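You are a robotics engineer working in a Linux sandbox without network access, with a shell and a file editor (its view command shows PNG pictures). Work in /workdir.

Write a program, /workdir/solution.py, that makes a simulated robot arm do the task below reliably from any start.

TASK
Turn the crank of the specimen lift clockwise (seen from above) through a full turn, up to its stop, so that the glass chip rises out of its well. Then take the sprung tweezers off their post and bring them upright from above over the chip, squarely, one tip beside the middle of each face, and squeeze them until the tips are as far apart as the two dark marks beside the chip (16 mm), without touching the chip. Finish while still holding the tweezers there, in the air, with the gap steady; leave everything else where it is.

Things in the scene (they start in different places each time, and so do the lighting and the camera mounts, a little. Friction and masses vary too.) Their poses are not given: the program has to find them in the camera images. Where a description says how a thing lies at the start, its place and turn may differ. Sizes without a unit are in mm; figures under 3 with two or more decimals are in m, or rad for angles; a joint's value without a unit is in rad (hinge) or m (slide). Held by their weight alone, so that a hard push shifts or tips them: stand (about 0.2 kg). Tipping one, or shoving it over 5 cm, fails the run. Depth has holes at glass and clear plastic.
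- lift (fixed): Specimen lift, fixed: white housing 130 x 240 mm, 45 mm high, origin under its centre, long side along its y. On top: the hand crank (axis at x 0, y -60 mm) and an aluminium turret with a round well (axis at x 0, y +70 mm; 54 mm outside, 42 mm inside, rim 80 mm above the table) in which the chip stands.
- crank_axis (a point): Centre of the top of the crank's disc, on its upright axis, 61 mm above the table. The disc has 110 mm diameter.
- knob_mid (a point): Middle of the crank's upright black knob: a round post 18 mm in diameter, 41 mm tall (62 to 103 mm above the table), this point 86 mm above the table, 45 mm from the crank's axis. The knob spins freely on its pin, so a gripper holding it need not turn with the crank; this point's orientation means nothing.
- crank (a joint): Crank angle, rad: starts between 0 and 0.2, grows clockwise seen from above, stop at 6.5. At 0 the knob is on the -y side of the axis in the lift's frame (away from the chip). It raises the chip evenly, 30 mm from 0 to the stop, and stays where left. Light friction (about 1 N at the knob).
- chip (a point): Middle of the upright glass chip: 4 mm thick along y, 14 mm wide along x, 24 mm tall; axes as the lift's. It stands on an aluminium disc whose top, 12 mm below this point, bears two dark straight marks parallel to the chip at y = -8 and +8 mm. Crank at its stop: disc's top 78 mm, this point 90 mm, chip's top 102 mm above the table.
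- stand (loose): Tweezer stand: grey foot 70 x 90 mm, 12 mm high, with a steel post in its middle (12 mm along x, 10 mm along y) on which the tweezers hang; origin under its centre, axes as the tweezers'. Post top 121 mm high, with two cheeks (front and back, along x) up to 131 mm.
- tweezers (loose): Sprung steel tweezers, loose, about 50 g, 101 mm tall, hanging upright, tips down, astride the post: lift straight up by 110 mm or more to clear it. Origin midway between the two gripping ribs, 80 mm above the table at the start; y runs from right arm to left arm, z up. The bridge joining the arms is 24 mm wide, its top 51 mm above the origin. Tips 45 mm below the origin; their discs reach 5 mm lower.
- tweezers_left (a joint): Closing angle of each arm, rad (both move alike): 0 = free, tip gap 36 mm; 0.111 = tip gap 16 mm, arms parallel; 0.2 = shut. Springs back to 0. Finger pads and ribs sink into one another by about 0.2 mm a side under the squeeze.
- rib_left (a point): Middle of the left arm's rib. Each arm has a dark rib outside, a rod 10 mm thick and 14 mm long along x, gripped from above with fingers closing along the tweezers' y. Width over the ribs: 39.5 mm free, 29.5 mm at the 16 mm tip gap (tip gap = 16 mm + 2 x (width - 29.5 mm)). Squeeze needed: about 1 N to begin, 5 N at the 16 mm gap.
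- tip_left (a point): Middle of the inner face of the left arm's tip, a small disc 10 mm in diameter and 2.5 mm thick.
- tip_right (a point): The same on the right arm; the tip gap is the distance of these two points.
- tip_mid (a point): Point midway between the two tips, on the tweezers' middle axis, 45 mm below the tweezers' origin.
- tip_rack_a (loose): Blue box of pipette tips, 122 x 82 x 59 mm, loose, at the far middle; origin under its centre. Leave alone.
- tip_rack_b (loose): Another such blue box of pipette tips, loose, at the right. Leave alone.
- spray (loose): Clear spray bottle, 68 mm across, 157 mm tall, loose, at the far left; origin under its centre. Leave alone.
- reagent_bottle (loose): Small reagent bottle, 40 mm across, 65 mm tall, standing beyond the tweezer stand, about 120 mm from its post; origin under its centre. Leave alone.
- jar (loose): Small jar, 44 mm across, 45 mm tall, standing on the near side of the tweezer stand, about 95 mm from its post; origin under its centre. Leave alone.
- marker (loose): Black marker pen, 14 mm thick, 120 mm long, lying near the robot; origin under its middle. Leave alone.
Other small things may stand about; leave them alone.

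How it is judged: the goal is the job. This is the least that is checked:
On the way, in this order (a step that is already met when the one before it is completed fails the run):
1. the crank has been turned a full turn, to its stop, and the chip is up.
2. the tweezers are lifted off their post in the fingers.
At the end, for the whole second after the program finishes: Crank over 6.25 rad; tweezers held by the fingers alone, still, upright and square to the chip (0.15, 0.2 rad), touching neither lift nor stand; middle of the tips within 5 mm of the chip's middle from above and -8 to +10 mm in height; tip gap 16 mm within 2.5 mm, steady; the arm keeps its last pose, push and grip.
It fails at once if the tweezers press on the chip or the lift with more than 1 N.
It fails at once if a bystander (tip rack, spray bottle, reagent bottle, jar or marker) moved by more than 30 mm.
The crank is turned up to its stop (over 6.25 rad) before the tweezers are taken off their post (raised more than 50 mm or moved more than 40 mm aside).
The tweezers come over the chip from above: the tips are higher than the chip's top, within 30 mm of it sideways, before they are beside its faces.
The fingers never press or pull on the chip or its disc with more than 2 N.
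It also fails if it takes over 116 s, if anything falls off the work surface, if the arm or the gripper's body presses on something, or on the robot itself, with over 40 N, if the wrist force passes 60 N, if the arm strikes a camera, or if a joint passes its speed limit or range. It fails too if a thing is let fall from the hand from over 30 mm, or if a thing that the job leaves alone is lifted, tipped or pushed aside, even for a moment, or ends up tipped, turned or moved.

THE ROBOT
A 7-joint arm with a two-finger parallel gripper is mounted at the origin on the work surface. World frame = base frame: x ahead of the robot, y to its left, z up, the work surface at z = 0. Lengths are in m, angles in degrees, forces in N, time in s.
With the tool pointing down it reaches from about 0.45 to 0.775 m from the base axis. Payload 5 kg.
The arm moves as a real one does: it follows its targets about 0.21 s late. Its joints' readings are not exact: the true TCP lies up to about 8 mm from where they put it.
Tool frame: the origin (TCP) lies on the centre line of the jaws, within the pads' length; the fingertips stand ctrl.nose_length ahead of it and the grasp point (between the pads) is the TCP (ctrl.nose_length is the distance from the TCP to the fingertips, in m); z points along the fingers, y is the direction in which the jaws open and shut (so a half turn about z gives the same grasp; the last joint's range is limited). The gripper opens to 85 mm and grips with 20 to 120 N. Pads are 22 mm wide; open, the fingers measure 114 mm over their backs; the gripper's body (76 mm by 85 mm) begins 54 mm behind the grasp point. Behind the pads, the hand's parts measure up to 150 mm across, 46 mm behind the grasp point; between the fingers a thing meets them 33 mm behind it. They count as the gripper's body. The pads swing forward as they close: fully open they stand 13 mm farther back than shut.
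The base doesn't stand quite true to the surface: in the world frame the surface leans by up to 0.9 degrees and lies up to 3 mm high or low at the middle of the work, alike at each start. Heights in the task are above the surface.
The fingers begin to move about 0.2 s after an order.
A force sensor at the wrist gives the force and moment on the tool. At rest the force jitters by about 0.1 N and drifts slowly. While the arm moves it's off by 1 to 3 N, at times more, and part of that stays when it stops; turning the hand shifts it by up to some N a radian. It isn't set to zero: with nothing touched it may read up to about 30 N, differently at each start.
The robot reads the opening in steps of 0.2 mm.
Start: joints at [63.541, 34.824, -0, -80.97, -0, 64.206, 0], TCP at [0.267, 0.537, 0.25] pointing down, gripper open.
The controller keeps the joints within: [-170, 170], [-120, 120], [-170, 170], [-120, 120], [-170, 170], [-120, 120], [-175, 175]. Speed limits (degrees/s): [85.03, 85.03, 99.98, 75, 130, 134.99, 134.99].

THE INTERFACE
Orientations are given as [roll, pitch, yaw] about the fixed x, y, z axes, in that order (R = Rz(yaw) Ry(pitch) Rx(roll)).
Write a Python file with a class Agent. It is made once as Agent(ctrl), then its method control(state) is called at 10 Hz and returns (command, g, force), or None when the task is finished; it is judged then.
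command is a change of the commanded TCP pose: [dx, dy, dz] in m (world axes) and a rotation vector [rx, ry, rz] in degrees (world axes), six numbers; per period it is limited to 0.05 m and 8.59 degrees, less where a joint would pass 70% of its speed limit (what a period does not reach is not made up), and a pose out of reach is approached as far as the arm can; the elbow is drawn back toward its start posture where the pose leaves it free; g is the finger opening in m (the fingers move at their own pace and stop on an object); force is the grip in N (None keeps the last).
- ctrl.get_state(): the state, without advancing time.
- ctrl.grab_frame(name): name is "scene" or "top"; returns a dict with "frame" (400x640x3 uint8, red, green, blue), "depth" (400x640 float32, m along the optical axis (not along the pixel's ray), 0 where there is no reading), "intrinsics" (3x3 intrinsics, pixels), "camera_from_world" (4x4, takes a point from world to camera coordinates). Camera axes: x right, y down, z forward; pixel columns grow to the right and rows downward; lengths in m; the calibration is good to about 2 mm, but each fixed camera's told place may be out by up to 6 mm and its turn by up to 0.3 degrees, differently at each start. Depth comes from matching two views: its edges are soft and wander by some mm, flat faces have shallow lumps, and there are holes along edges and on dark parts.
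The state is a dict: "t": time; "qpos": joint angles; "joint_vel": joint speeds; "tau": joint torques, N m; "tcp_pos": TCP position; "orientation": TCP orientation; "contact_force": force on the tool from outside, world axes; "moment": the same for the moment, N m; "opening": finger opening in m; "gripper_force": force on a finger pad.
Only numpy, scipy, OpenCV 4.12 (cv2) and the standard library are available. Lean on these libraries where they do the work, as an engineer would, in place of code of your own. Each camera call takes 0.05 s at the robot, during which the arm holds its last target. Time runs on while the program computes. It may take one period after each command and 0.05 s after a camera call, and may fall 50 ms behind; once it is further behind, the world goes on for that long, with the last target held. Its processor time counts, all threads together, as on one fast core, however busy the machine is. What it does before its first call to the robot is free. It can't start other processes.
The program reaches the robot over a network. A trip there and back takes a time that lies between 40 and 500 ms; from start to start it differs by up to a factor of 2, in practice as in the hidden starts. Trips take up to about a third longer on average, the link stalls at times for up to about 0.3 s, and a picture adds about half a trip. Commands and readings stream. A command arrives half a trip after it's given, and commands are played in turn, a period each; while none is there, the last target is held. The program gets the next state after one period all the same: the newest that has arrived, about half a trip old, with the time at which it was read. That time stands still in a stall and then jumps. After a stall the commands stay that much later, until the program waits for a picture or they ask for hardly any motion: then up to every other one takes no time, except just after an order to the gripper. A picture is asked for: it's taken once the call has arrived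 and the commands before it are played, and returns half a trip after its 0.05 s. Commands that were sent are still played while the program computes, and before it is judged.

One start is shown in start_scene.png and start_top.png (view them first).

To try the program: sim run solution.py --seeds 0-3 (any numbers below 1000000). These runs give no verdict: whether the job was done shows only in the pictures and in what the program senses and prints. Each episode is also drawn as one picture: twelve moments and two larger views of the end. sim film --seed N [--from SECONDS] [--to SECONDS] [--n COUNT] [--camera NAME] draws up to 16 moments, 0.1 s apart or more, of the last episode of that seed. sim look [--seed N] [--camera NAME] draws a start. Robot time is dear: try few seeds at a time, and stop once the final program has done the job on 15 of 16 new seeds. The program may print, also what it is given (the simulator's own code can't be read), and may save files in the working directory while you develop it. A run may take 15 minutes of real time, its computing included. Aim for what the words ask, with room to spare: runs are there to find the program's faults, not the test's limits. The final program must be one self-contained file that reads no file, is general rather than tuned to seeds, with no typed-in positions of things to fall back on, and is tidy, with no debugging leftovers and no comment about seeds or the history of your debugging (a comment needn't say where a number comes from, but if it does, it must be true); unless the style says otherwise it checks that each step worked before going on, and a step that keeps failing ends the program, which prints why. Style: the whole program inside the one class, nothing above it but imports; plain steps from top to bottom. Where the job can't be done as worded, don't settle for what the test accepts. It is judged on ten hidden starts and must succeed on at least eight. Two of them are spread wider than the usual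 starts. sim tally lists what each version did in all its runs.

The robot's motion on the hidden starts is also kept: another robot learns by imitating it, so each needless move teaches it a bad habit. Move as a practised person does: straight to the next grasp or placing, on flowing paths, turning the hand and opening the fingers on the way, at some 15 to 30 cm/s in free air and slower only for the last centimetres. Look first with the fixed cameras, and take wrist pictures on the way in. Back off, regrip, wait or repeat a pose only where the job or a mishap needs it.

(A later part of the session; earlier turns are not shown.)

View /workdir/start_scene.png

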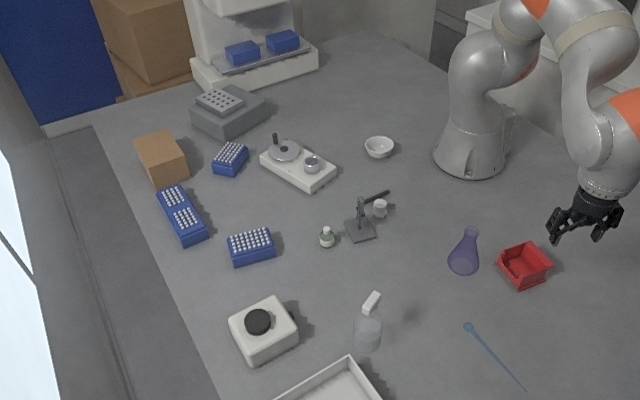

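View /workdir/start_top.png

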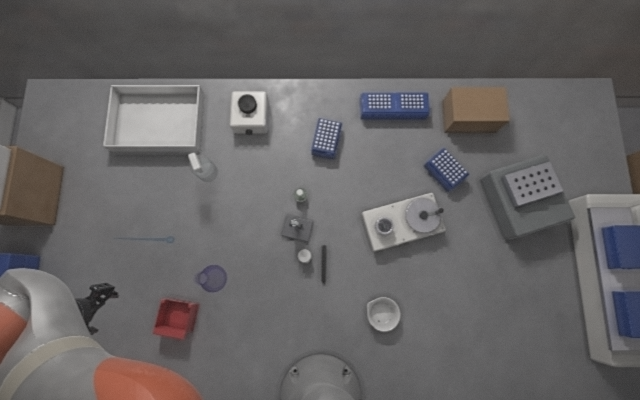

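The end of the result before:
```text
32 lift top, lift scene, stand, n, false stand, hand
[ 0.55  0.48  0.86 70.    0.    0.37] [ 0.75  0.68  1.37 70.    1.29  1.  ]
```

```bash
cd /workdir; sim run solution.py --seeds 100-107 | grep -v -e drawn -e printed | sed 's/(forces.*limit)//'
```

```text
seed 100: ran (34.59 s, 1.65 s of it while the program computed)
  peaks : {'wrist_N': 20.37, 'joint_speed': 0.43}
    Done: the chip is up and the tweezers are held round it.
seed 101: ran (36.97 s, 1.6 s of it while the program computed)
  peaks : {'wrist_N': 22.7, 'joint_speed': 0.34}
    Done: the chip is up and the tweezers are held round it.
seed 102: ran (32.75 s, 1.59 s of it while the program computed)
  peaks : {'wrist_N': 34.83, 'joint_speed': 0.33}
    Done: the chip is up and the tweezers are held round it.
seed 103: ran (39.0 s, 1.58 s of it while the program computed)
  peaks : {'wrist_N': 21.21, 'joint_speed': 0.34}
    Done: the chip is up and the tweezers are held round it.
seed 104: ran (33.5 s, 1.64 s of it while the program computed)
  peaks : {'wrist_N': 20.61, 'joint_speed': 0.31}
    Done: the chip is up and the tweezers are held round it.
seed 105: ran (34.54 s, 1.71 s of it while the program computed)
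  peaks : {'wrist_N': 21.27, 'joint_speed': 0.33}
    Done: the chip is up and the tweezers are held round it.
seed 106: ran (37.39 s, 1.72 s of it while the program computed)
  peaks : {'wrist_N': 22.8, 'joint_speed': 0.33}
    Done: the chip is up and the tweezers are held round it.
seed 107: ran (34.48 s, 1.74 s of it while the program computed)
  peaks : {'wrist_N': 19.99, 'joint_speed': 0.29}
    Done: the chip is up and the tweezers are held round it.
8 run
```

```bash
cd /workdir; sim run solution.py --seeds 108-115 | grep -v -e drawn -e printed | sed 's/(forces.*limit)//'; sim tally | tail -8; python3 - <<'E'
import cv2,glob,numpy as np
I=[cv2.imread(glob.glob('pics/film_*_%d.png'%s)[0])[675:,600:][120:370,150:450] for s in range(100,116)]
cv2.imwrite('a.png',cv2.resize(np.vstack([np.hstack(I[i:i+4]) for i in range(0,16,4)]),None,fx=1.6,fy=1.6,interpolation=cv2.INTER_CUBIC))
E
sim film --seed 102 --from 3 --to 33 --n 16
```

View /workdir/a.png

```text
seed 108: ran (35.0 s, 1.66 s of it while the program computed)
  peaks : {'wrist_N': 27.52, 'joint_speed': 0.36}
    Done: the chip is up and the tweezers are held round it.
seed 109: ran (36.98 s, 1.57 s of it while the program computed)
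  peaks : {'wrist_N': 24.44, 'joint_speed': 0.37}
    Done: the chip is up and the tweezers are held round it.
seed 110: ran (37.59 s, 1.56 s of it while the program computed)
  peaks : {'wrist_N': 19.28, 'joint_speed': 0.47}
    Done: the chip is up and the tweezers are held round it.
seed 111: ran (35.54 s, 1.77 s of it while the program computed)
  peaks : {'wrist_N': 33.52, 'joint_speed': 0.42}
    Done: the chip is up and the tweezers are held round it.
seed 112: ran (34.68 s, 1.58 s of it while the program computed)
  peaks : {'wrist_N': 22.24, 'joint_speed': 0.36}
    Done: the chip is up and the tweezers are held round it.
seed 113: ran (32.98 s, 1.69 s of it while the program computed)
  peaks : {'wrist_N': 20.13, 'joint_speed': 0.29}
    Done: the chip is up and the tweezers are held round it.
seed 114: ran (33.04 s, 1.59 s of it while the program computed)
  peaks : {'wrist_N': 20.33, 'joint_speed': 0.33}
    Done: the chip is up and the tweezers are held round it.
seed 115: ran (36.05 s, 1.49 s of it while the program computed)
  peaks : {'wrist_N': 22.43, 'joint_speed': 0.4}
    Done: the chip is up and the tweezers are held round it.
8 run
version 12, m2.py: 1 runs, on seeds 11; peak wrist force 21 N, highest fall 0 mm, largest shift of a thing to be left alone 0 mm
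version 13, m1.py: 1 runs, on seeds 12; peak wrist force 19 N, highest fall 0 mm, largest shift of a thing to be left alone 0 mm
version 14, probe.py: 4 runs, on seeds 12-15; peak wrist force 23 N, highest fall 0 mm, largest shift of a thing to be left alone 0 mm
version 15, probe.py: 4 runs, on seeds 20-23; peak wrist force 24 N, highest fall 0 mm, largest shift of a thing to be left alone 2 mm
version 16, probe.py: 4 runs, on seeds 24-27; peak wrist force 25 N, highest fall 0 mm, largest shift of a thing to be left alone 0 mm
version 17, m1.py: 1 runs, on seeds 28; peak wrist force 21 N, highest fall 0 mm, largest shift of a thing to be left alone 0 mm
version 18, m1.py: 1 runs, on seeds 28; peak wrist force 21 N, highest fall 0 mm, largest shift of a thing to be left alone 0 mm
version 19, solution.py as it stands: 16 runs, on seeds 100-115; peak wrist force 35 N, highest fall 0 mm, largest shift of a thing to be left alone 0 mm
picture: /workdir/pics/part_1_102.png
```

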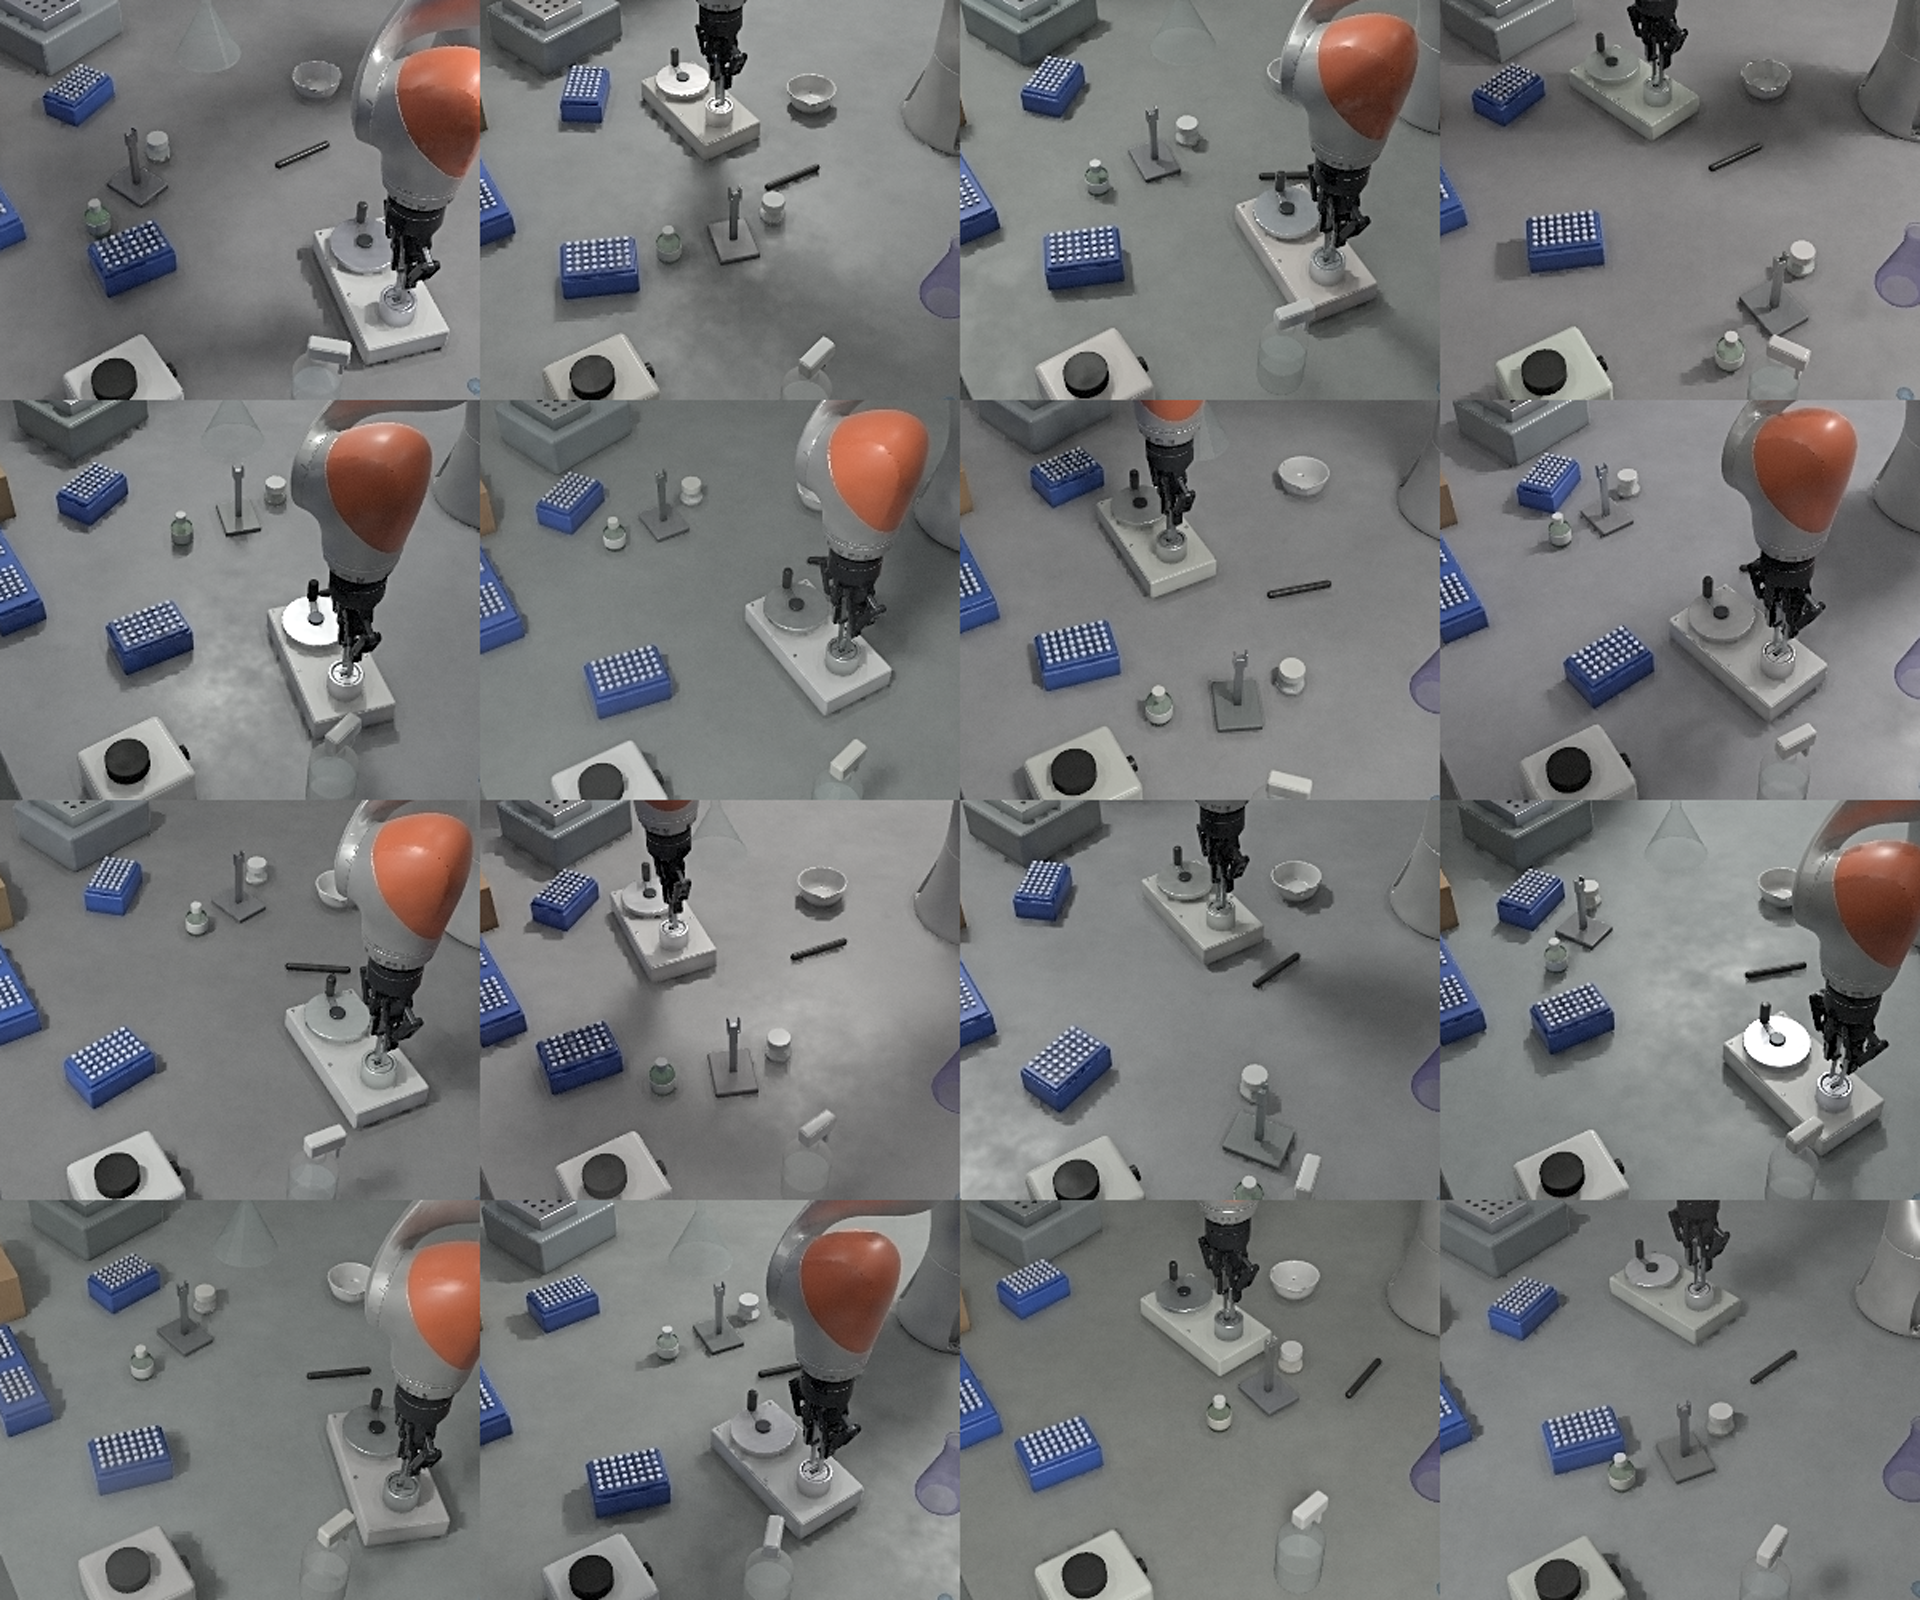

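```bash
cd /workdir; sed -n '260,$p' solution.py; sim tally | head -12
```

```text
        times = np.r_[0, np.cumsum(lengths / [speed for _, speed in legs])]
        ticks = np.arange(-0.2, times[-1] + 0.4, 0.1)
        path = np.column_stack([np.interp(ticks, times, column) for column in poses.T])
        window = np.hanning(9)[1:-1]
        path = ndimage.convolve1d(path, window / window.sum(), axis=0, mode="nearest")
        openings = np.linspace(self.opening, opening or self.opening, len(path))
        for pose, self.opening in zip(path, openings):
            yield pose

    def hold(self, periods):
        for _ in range(periods):
            yield self.target

    def set_fingers(self, opening, periods):
        for self.opening in np.linspace(self.opening, opening, periods + 1)[1:]:
            yield self.target

    def settle(self):
        """Wait for the arm to arrive."""
        yield from self.wait_until(lambda: np.linalg.norm((self.hand_pose() - self.target)[:3]) < 0.001,
                                   "the arm did not reach its target")

    # ------------------------------------------------------------------ finding things

    def picture(self, camera):
        view = self.ctrl.grab_frame(camera)
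        view["gray"] = view["frame"].astype(np.float32).mean(axis=2)
        view["eye"] = np.linalg.inv(view["camera_from_world"])[:3, 3]
        return view

    def height_map(self, view):
        """Heights above the surface on a grid over the arm's reach; -1 where nothing is seen."""
        v, u = np.nonzero(view["depth"])
        rays = np.c_[u, v, np.ones(len(u))] @ np.linalg.inv(view["intrinsics"]).T
        points = rays * view["depth"][v, u, None] @ view["camera_from_world"][:3, :3] + view["eye"]
        cells = np.round((points[:, :2] - self.MAP_CORNER) / self.MAP_CELL).astype(int)
        inside = ((cells >= 0) & (cells < self.MAP_SIZE)).all(axis=1)
        height = (points[:, 2] - points[:, :2] @ self.surface[:2])[inside]
        height -= np.median(height[abs(height) < 0.03])
        heights = np.full(self.MAP_SIZE, -1, np.float32)
        np.maximum.at(heights, tuple(cells[inside].T), height)
        return heights

    def spot_lift(self, heights):
        """Rough pose at which the lift's relief best matches the height map."""
        seen = (heights > -1).astype(np.float32)
        relief = np.clip(heights, 0, 0.1)
        grid = np.stack(np.mgrid[-30:31, -30:31], axis=-1) * self.MAP_CELL
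        spread = lambda image, kernel: cv2.filter2D(image, -1, kernel, borderType=cv2.BORDER_CONSTANT)
        trials = []
        for yaw in np.radians(np.arange(-180, 180, 6)):
            x, y = np.moveaxis(grid @ self.turn(yaw)[:2, :2], -1, 0)
            model = 0.045 * ((abs(x) < 0.065) & (abs(y) < 0.120))
            model[np.hypot(x, y + 0.060) < 0.055] = 0.061
            model[np.hypot(x, y - 0.070) < 0.027] = 0.072
            area = 1.0 * ((abs(x) < 0.085) & (abs(y) < 0.140))
            error = (spread(relief ** 2, area) - 2 * spread(relief, model) + spread(seen, model ** 2)
                     + (area.sum() - spread(seen, area)) * 0.02 ** 2) / area.sum()
            cell = np.unravel_index(error.argmin(), error.shape)
            trials.append((error[cell], *(self.MAP_CORNER + np.array(cell) * self.MAP_CELL), yaw))
        error, *pose = min(trials)
        self.require(error < 0.018 ** 2, "the lift was not found")
        return np.array(pose)

    def spot_stand(self, heights):
        """Likely places of the stand, best first: slim peaks of its height with clear space round them."""
        radius = np.hypot(*np.mgrid[-12:13, -12:13]) * self.MAP_CELL
        ring = 1.0 * ((radius > 0.04) & (radius < 0.06))
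        peak = ndimage.gaussian_filter(1.0 * ((heights > 0.095) & (heights < 0.145)), 1.3)
        crowded = ndimage.convolve(1.0 * (heights > 0.03), ring / ring.sum())
        too_tall = ndimage.maximum_filter(heights, 9) > 0.150
        score = peak - 2 * crowded - too_tall
        cells = np.argwhere((score == ndimage.maximum_filter(score, 15)) & (score > 0.02))
        return self.MAP_CORNER + cells[np.argsort(-score[tuple(cells.T)])[:3]] * self.MAP_CELL

    def fit_lift(self, view, guess):
        """[x, y, yaw, crank angle, apparent swelling] of the lift in one picture."""
        score, guess = max((self.match(view, self.lift_model(guess), guess + [0, 0, turn, 0, 0], 12)
                            for turn in np.arange(-2, 3) * 0.035), key=lambda trial: trial[0])
        self.require(score > 0.15, "the lift was not recognised")
        return self.refine(view, self.lift_model, guess, [0.001, 0.001, 0.01, 0.025, 0.01])[1]

    def fit_stand(self, view, guess):
        return self.refine(view, lambda pose: self.stand_model(view, pose), guess, [0.001, 0.001, 0.025])[1]

    def sight_hand(self):
        """Find the resting hand in the scene camera and bring the survey up to date."""
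        yield from self.hold(3)
        view = self.picture("scene")
        self.state = self.ctrl.get_state()
        if np.linalg.norm(self.hand_pose() - self.target) > 0.0005:  # late, or slowed by a joint limit
            yield from self.hold(10)
            view = self.picture("scene")
            self.state = self.ctrl.get_state()
            self.target = self.hand_pose()
        hand = self.hand_pose()
        height = 1000 * (hand[2] - self.surface @ np.r_[hand[:2], 1])
        model = self.hand_model(view, hand, height, 1000 * self.state["opening"])
        score, seen = self.match(view, model, hand[[0, 1, 3]], 12)
        self.require(score > 0.25, "the hand was not recognised")
        _, seen = self.refine(view, lambda pose: model, seen, [0.001, 0.001, 0])
        middle = self.pixels(view, seen, np.array([0, 0, height + 80]))
        towards = (view["eye"] - hand[:3])[:2]
        bias = np.r_[self.HAND_BIAS[1] * towards / np.linalg.norm(towards), self.HAND_BIAS[0]]
        self.survey((hand[:3] + [0, 0, 0.080] + bias, middle))
        return view, seen, model, height

    def tips_offset(self, view, seen, hand_model, height):
        """How far the held tweezers' tips lie off the hand's axis, in world axes.

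        They can sit to one side on the pads (x) and be rolled about their ribs (y).
        """
        ribs = height - 1000 * self.RIB_AHEAD
        gap = 16 + 2000 * (self.state["opening"] - self.SQUEEZED)
        upright = self.tweezers_model(self.near_side(view, seen), 0, gap)

        def model_at(pose):
            roll = cv2.Rodrigues(np.array([pose[4] / 0.045, 0, 0]))[0]
            rolled = [(order, part @ roll.T, ends, sides) for order, part, ends, sides in upright]
            return hand_model + self.shifted(rolled, [1000 * pose[3], 0, ribs])

        _, fit = min((self.refine(view, model_at, np.r_[seen, self.TIPS_BIAS + [x, 0]], [0, 0, 0, 0.001, 0.001])
                      for x in (-0.002, 0, 0.002)), key=lambda trial: trial[0])
        offset = np.clip((fit[3:] - self.TIPS_BIAS) * [1, 0.75], -0.004, 0.004)  # the roll is seen less surely
        return self.turn(seen[2]) @ np.r_[offset, 0]

    def survey(self, *new_sightings):
        """Least-squares fit of all that was seen and felt, each misfit divided by its usual size."""
        sightings = [*self.hand_sightings, *new_sightings]

        def unpack(x):
            return self.lift_top + x[6:9], self.stand_top + [x[9], x[10], 0], self.SURFACE + [0, 0, x[11]]

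        def misfits(x):
            shift, twist = x[:3], cv2.Rodrigues(x[3:6])[0]  # of the scene camera
            lift, stand, surface = unpack(x)
            eye = self.scene["eye"]
            seen_at = lambda points: self.project(self.scene, (points - shift - eye) @ twist + eye)
            lift_points = self.in_world(lift, self.LIFT_POINTS, surface)
            stand_points = self.in_world(stand, self.STAND_POINTS, surface) + [0, 0, self.STAND_BIAS]
            terms = [(x[:6] - self.CAMERA_ERROR) / 0.005,
                     x[6:9] / [0.006, 0.006, 0.005],  # the lift against the top camera
                     (x[9:11] - x[6:8]) / 0.004,      # the stand likewise, relative to the lift
                     x[11] / self.surface_doubt,
                     (seen_at(lift_points) - self.lift_pixels) / 0.15,
                     (seen_at(stand_points) - self.stand_pixels) / 0.2]
            terms += [(seen_at(point) - pixel) / 0.15 for point, pixel in sightings]
            if self.felt_axis is not None:
                point, direction = self.felt_axis
                terms.append((lift_points[0, :2] - point) @ direction / 0.0004)
            return np.concatenate([np.ravel(term) for term in terms])

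        fit = optimize.least_squares(misfits, np.zeros(12), method="lm")
        self.require(fit.cost < 60, "the sightings contradict one another")
        self.lift, self.stand, self.surface = unpack(fit.x)
        self.hand_sightings = sightings

    # ------------------------------------------------------------------ solid models (mm)
    # A model is a list of parts (drawing order, prism, shade of the ends, shade of the sides),
    # the shades being relative to the surroundings. A prism is two rings of corners.

    @staticmethod
    def prism(ring, low, high):
        return np.stack([np.c_[ring, np.full(len(ring), z)] for z in (low, high)])

    def box(self, half_x, half_y, low, high, y=0.0):
        return self.prism(np.array([[1, 1], [-1, 1], [-1, -1], [1, -1]]) * [half_x, half_y] + [0, y], low, high)

    def cylinder(self, radius, low, high, centre=(0, 0), corners=24):
        a = (np.arange(corners) + 0.5) * 2 * np.pi / corners
        return self.prism(radius * np.c_[np.cos(a), np.sin(a)] + centre, low, high)

    def link(self, start, end, radius, half_x):
        """A bar with round ends between two (y, z) points."""
        a = np.arctan2(end[1] - start[1], end[0] - start[0]) + np.linspace(-np.pi / 2, np.pi / 2, 4)
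        cap = radius * np.c_[np.cos(a), np.sin(a)]
        return self.prism(np.r_[end + cap, start - cap], -half_x, half_x)[..., [2, 0, 1]]

    @staticmethod
    def swollen(points, swelling):
        """Points of the lift scaled about its middle, as it looks from a misjudged distance."""
        return points + swelling * (points - [0, 0, 50])

    def lift_model(self, pose):
        knob = (-45 * np.sin(pose[3]), -60 - 45 * np.cos(pose[3]))
        parts = [(0, self.box(65, 120, 13, 45), 0.5, 0.0),                  # housing
                 (1, self.box(63.5, 118.5, 45, 45), 0.5, 0.0),              # its top inside the bevel
                 (2, self.cylinder(55, 45, 61, (0, -60), 32), 0.3, -0.1),   # crank disc
                 (3, self.cylinder(13, 61, 68, (0, -60)), -0.7, -0.7),      # hub
                 (4, self.cylinder(8, 62, 103, knob), -0.7, -0.8),          # knob
                 (4, self.cylinder(27, 45, 80, (0, 70)), 0.5, 0.1),         # turret
                 (5, self.cylinder(20.5, 80, 80, (0, 70)), -0.2, 0.0)]      # well
        return [(order, self.swollen(part, pose[4]), ends, sides) for order, part, ends, sides in parts]

    def near_side(self, view, pose):
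        """+1 if the camera is on a thing's +y side, else -1."""
        return np.sign((view["eye"][:2] - pose[:2]) @ self.turn(pose[-1])[:2, 1])

    def tweezers_model(self, near, height, gap):
        """The arms and ribs, the ribs being at the given height."""
        parts = []
        for side in (-1, 1):
            y = lambda up: side * (9.75 + (gap - 16) / 180 * (45 - up))
            tip, root = self.box(3.7, 0.7, 0, height - 47, y(-47)), self.box(4.5, 0.7, 0, height + 45, y(45))
            arm = np.stack([tip[1], root[1]])
            rib = self.cylinder(5, -6, 6, (y(0), height), 8)[..., [2, 0, 1]]
            parts += [(side * near, arm, -0.2, -0.2), (1.1 * side * near, rib, -0.8, -0.8)]
        return parts

    def stand_model(self, view, pose):
        return [(-4, self.box(38.5, 48.5, 0, 0), -0.1, 0.0),                # contact shadow
                (-3, self.box(35, 45, 5, 12), -0.2, -0.45),                 # foot
                (-2, self.box(33, 43, 12, 12), -0.07, 0.0),                 # its top inside the bevel
                (0, self.box(6, 5, 12, 121), -0.3, -0.3),                   # post
                (0.5, self.box(8.5, 5, 108, 131), 0.1, -0.2),               # cheeks
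                (2, self.box(4, 12, 123, 131), 0.35, -0.1),                 # the tweezers' bridge
                *self.tweezers_model(self.near_side(view, pose), 80, 36)]

    def hand_model(self, view, hand, height, opening):
        """The gripper with its TCP at the given height; sizes fitted to its look in the camera."""
        shut = (54 - opening) / 2
        knuckle = np.array([61 - 0.2 * shut, 86 - 0.6 * shut])
        swing = shut * np.array([1, 0.25])
        outer, inner = [52, 38.5] - swing, [30.5, 44.5] - swing
        finger = [self.box(10, 4.5, -9 - swing[1], 31, 31 - shut),
                  self.link(np.array([6, 84]), inner, 4, 15),
                  self.link(outer, inner, 6, 8.5),
                  self.link(np.array([32.5, 88.5]), knuckle - [4, 5.5], 8, 4),
                  self.link(knuckle, outer, 5, 12)]
        neck, flange = self.cylinder(36, 101, 113), self.cylinder(38.5, 161.5, 185)
        neck[0] *= [0.29, 1.08, 1]
        flange[1] *= [1.23, 1.23, 1]
        near = self.near_side(view, hand)
        dark = [(2 * side * near, part * [side, side, 1]) for side in (-1, 1) for part in finger]
        dark += [(0, self.box(16.5, 25, 63, 107)), (3, neck), (4, self.cylinder(36, 113, 161.5))]
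        parts = [(order, part, -0.65, -0.65) for order, part in dark] + [(5, flange, 0, 0)]
        return self.shifted(parts, [0, 0, height])

    @staticmethod
    def shifted(model, shift):
        return [(order, part + shift, ends, sides) for order, part, ends, sides in model]

    # ------------------------------------------------------------------ fitting a model to a picture

    @staticmethod
    def turn(yaw):
        return cv2.Rodrigues(np.array([0.0, 0.0, yaw]))[0]

    def in_world(self, pose, points, surface):
        """Points of a model that stands on the surface at a pose."""
        world = points / 1000 @ self.turn(pose[2]).T + [pose[0], pose[1], surface[2]]
        world[..., 2] += world[..., :2] @ surface[:2]
        return world

    @staticmethod
    def project(view, world):
        camera = view["camera_from_world"]
        rays = (world @ camera[:3, :3].T + camera[:3, 3]) @ view["intrinsics"].T
        return rays[..., :2] / rays[..., 2:]

    def pixels(self, view, pose, points):
        return self.project(view, self.in_world(pose, points, self.surface))

    def window(self, view, model, pose, margin):
        """[left, top, width, height] of the part of the picture that holds a model."""
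        uv = self.pixels(view, pose, np.vstack([part[1].reshape(-1, 3) for part in model]))
        corner = np.floor(uv.min(axis=0) - margin)
        return np.r_[corner, np.ceil(uv.max(axis=0) + margin) - corner].astype(int)

    def draw(self, view, model, pose, window):
        """A fine image of face numbers, and each face's usual shade."""
        faces, shades = np.zeros(window[[3, 2]] * self.FINE, np.uint8), [0.0]
        for _, prism, ends, sides in sorted(model, key=lambda part: part[0]):
            uv = (self.pixels(view, pose, prism) - window[:2] + 0.5) * self.FINE - 0.5
            after = np.roll(uv, -1, axis=1)
            walls = np.stack([uv[0], after[0], after[1], uv[1]], axis=1)
            quarters = np.arange(len(walls)) * 4 // len(walls)
            for outline, number in [*zip(walls, quarters), (uv[1], 4), (uv[0, ::-1], 4)]:
                if cv2.contourArea(outline.astype(np.float32), True) < 0:  # faces the camera
                    cv2.fillConvexPoly(faces, np.round(outline * 16).astype(np.int32),
                                       int(len(shades) + number), cv2.LINE_8, 4)
            shades += [sides] * 4 + [ends]
        return faces, np.array(shades, np.float32)

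    @staticmethod
    def detail(image, drawn=False):
        """An image without its slow shading; a drawn one is first softened as the camera's are."""
        blur = lambda source, sigma: cv2.GaussianBlur(source, (0, 0), sigma)
        if drawn:
            image = blur(image, 0.65)
            image = 1.3 * image - 0.3 * blur(image, 1.8)
        return blur(image, 0.5) - blur(image, 2.0)

    def paint(self, faces, shades):
        return self.detail(cv2.resize(shades[faces], None, fx=1 / self.FINE, fy=1 / self.FINE,
                                      interpolation=cv2.INTER_AREA), drawn=True)

    def crop(self, view, window):
        patch = cv2.getRectSubPix(view["gray"], window[2:].tolist(), (window[:2] + (window[2:] - 1) / 2).tolist())
        return self.detail(patch / np.median(patch))

    def match(self, view, model, pose, reach):
        """Slide a model up to `reach` pixels over the picture; the best likeness and its pose."""
        window = self.window(view, model, pose, 3)
        template = self.paint(*self.draw(view, model, pose, window))
        image = self.crop(view, window + np.array([-1, -1, 2, 2]) * reach)
        scores = cv2.matchTemplate(np.tanh(image / 0.06), np.tanh(template / 0.06), cv2.TM_CCORR_NORMED)
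        _, score, _, place = cv2.minMaxLoc(scores)
        middle = np.mean([part[1].mean(axis=(0, 1)) for part in model], axis=0)
        uv = self.pixels(view, pose, middle + np.array([[0, 0, 0], [1, 0, 0], [0, 1, 0]]))
        shift = np.linalg.solve((uv[1:] - uv[0]).T, np.array(place) - reach) / 1000
        return score, np.r_[pose[:2] + self.turn(pose[2])[:2, :2] @ shift, pose[2:]]

    def refine(self, view, model_at, pose, steps):
        """Robust Gauss-Newton fit of the pose values with a non-zero step; the misfit and the pose.

        The shade of each face is fitted too, so that the lighting does not matter.
        """
        pose, nudges = pose.copy(), np.diag(steps)[np.nonzero(steps)]
        window = self.window(view, model_at(pose), pose, 5)
        image = self.crop(view, window)
        pixel = np.arange(image.size).reshape(image.shape).repeat(self.FINE, 0).repeat(self.FINE, 1)
        drawn = lambda at: self.draw(view, model_at(at), at, window)
        weights = np.ones(image.size)

        def solve(columns, wanted):
            weighted = columns.T * weights
            return np.linalg.solve(weighted @ columns + 0.02 * np.eye(columns.shape[1]), weighted @ wanted)

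        for _ in range(10):
            faces, usual = drawn(pose)
            cover = np.bincount((pixel * len(usual) + faces).ravel(), minlength=image.size * len(usual))
            cover = cover.reshape(*image.shape, -1).astype(np.float32) / self.FINE ** 2
            shown = cover.any(axis=(0, 1))
            basis = self.detail(np.ascontiguousarray(cover[..., shown]), drawn=True).reshape(image.size, -1)
            shades = usual.copy()
            for _ in range(2):
                shades[shown] = usual[shown] + solve(basis, image.ravel() - basis @ usual[shown])
                misfit = image.ravel() - basis @ shades[shown]
                weights = 1 / (1 + (misfit / 0.04) ** 2)
            slopes = [(self.paint(drawn(pose + nudge)[0], shades)
                       - self.paint(drawn(pose - nudge)[0], shades)).ravel() / 2 for nudge in nudges]
            change = solve(np.column_stack([10 * slope for slope in slopes] + [basis]), misfit)[:len(nudges)]
            pose += np.clip(14 * change, -2, 2) @ nudges
        robust = lambda error: np.log1p((error / 0.04) ** 2).sum()
        return robust(misfit) - robust(image), pose
versions 1-7: 28 runs
version 8, dev.py: 4 runs, on seeds 0,2-4; peak wrist force 24 N, highest fall 0 mm, largest shift of a thing to be left alone 0 mm
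version 9, probe.py: 2 runs, on seeds 2-3; peak wrist force 24 N, highest fall 0 mm, largest shift of a thing to be left alone 3 mm
version 10, probe.py: 4 runs, on seeds 6-9; peak wrist force 26 N, highest fall 0 mm, largest shift of a thing to be left alone 1 mm
version 11, m1.py: 1 runs, on seeds 10; peak wrist force 21 N, highest fall 0 mm, largest shift of a thing to be left alone 0 mm
version 12, m2.py: 1 runs, on seeds 11; peak wrist force 21 N, highest fall 0 mm, largest shift of a thing to be left alone 0 mm
version 13, m1.py: 1 runs, on seeds 12; peak wrist force 19 N, highest fall 0 mm, largest shift of a thing to be left alone 0 mm
version 14, probe.py: 4 runs, on seeds 12-15; peak wrist force 23 N, highest fall 0 mm, largest shift of a thing to be left alone 0 mm
version 15, probe.py: 4 runs, on seeds 20-23; peak wrist force 24 N, highest fall 0 mm, largest shift of a thing to be left alone 2 mm
version 16, probe.py: 4 runs, on seeds 24-27; peak wrist force 25 N, highest fall 0 mm, largest shift of a thing to be left alone 0 mm
version 17, m1.py: 1 runs, on seeds 28; peak wrist force 21 N, highest fall 0 mm, largest shift of a thing to be left alone 0 mm
version 18, m1.py: 1 runs, on seeds 28; peak wrist force 21 N, highest fall 0 mm, largest shift of a thing to be left alone 0 mm
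```

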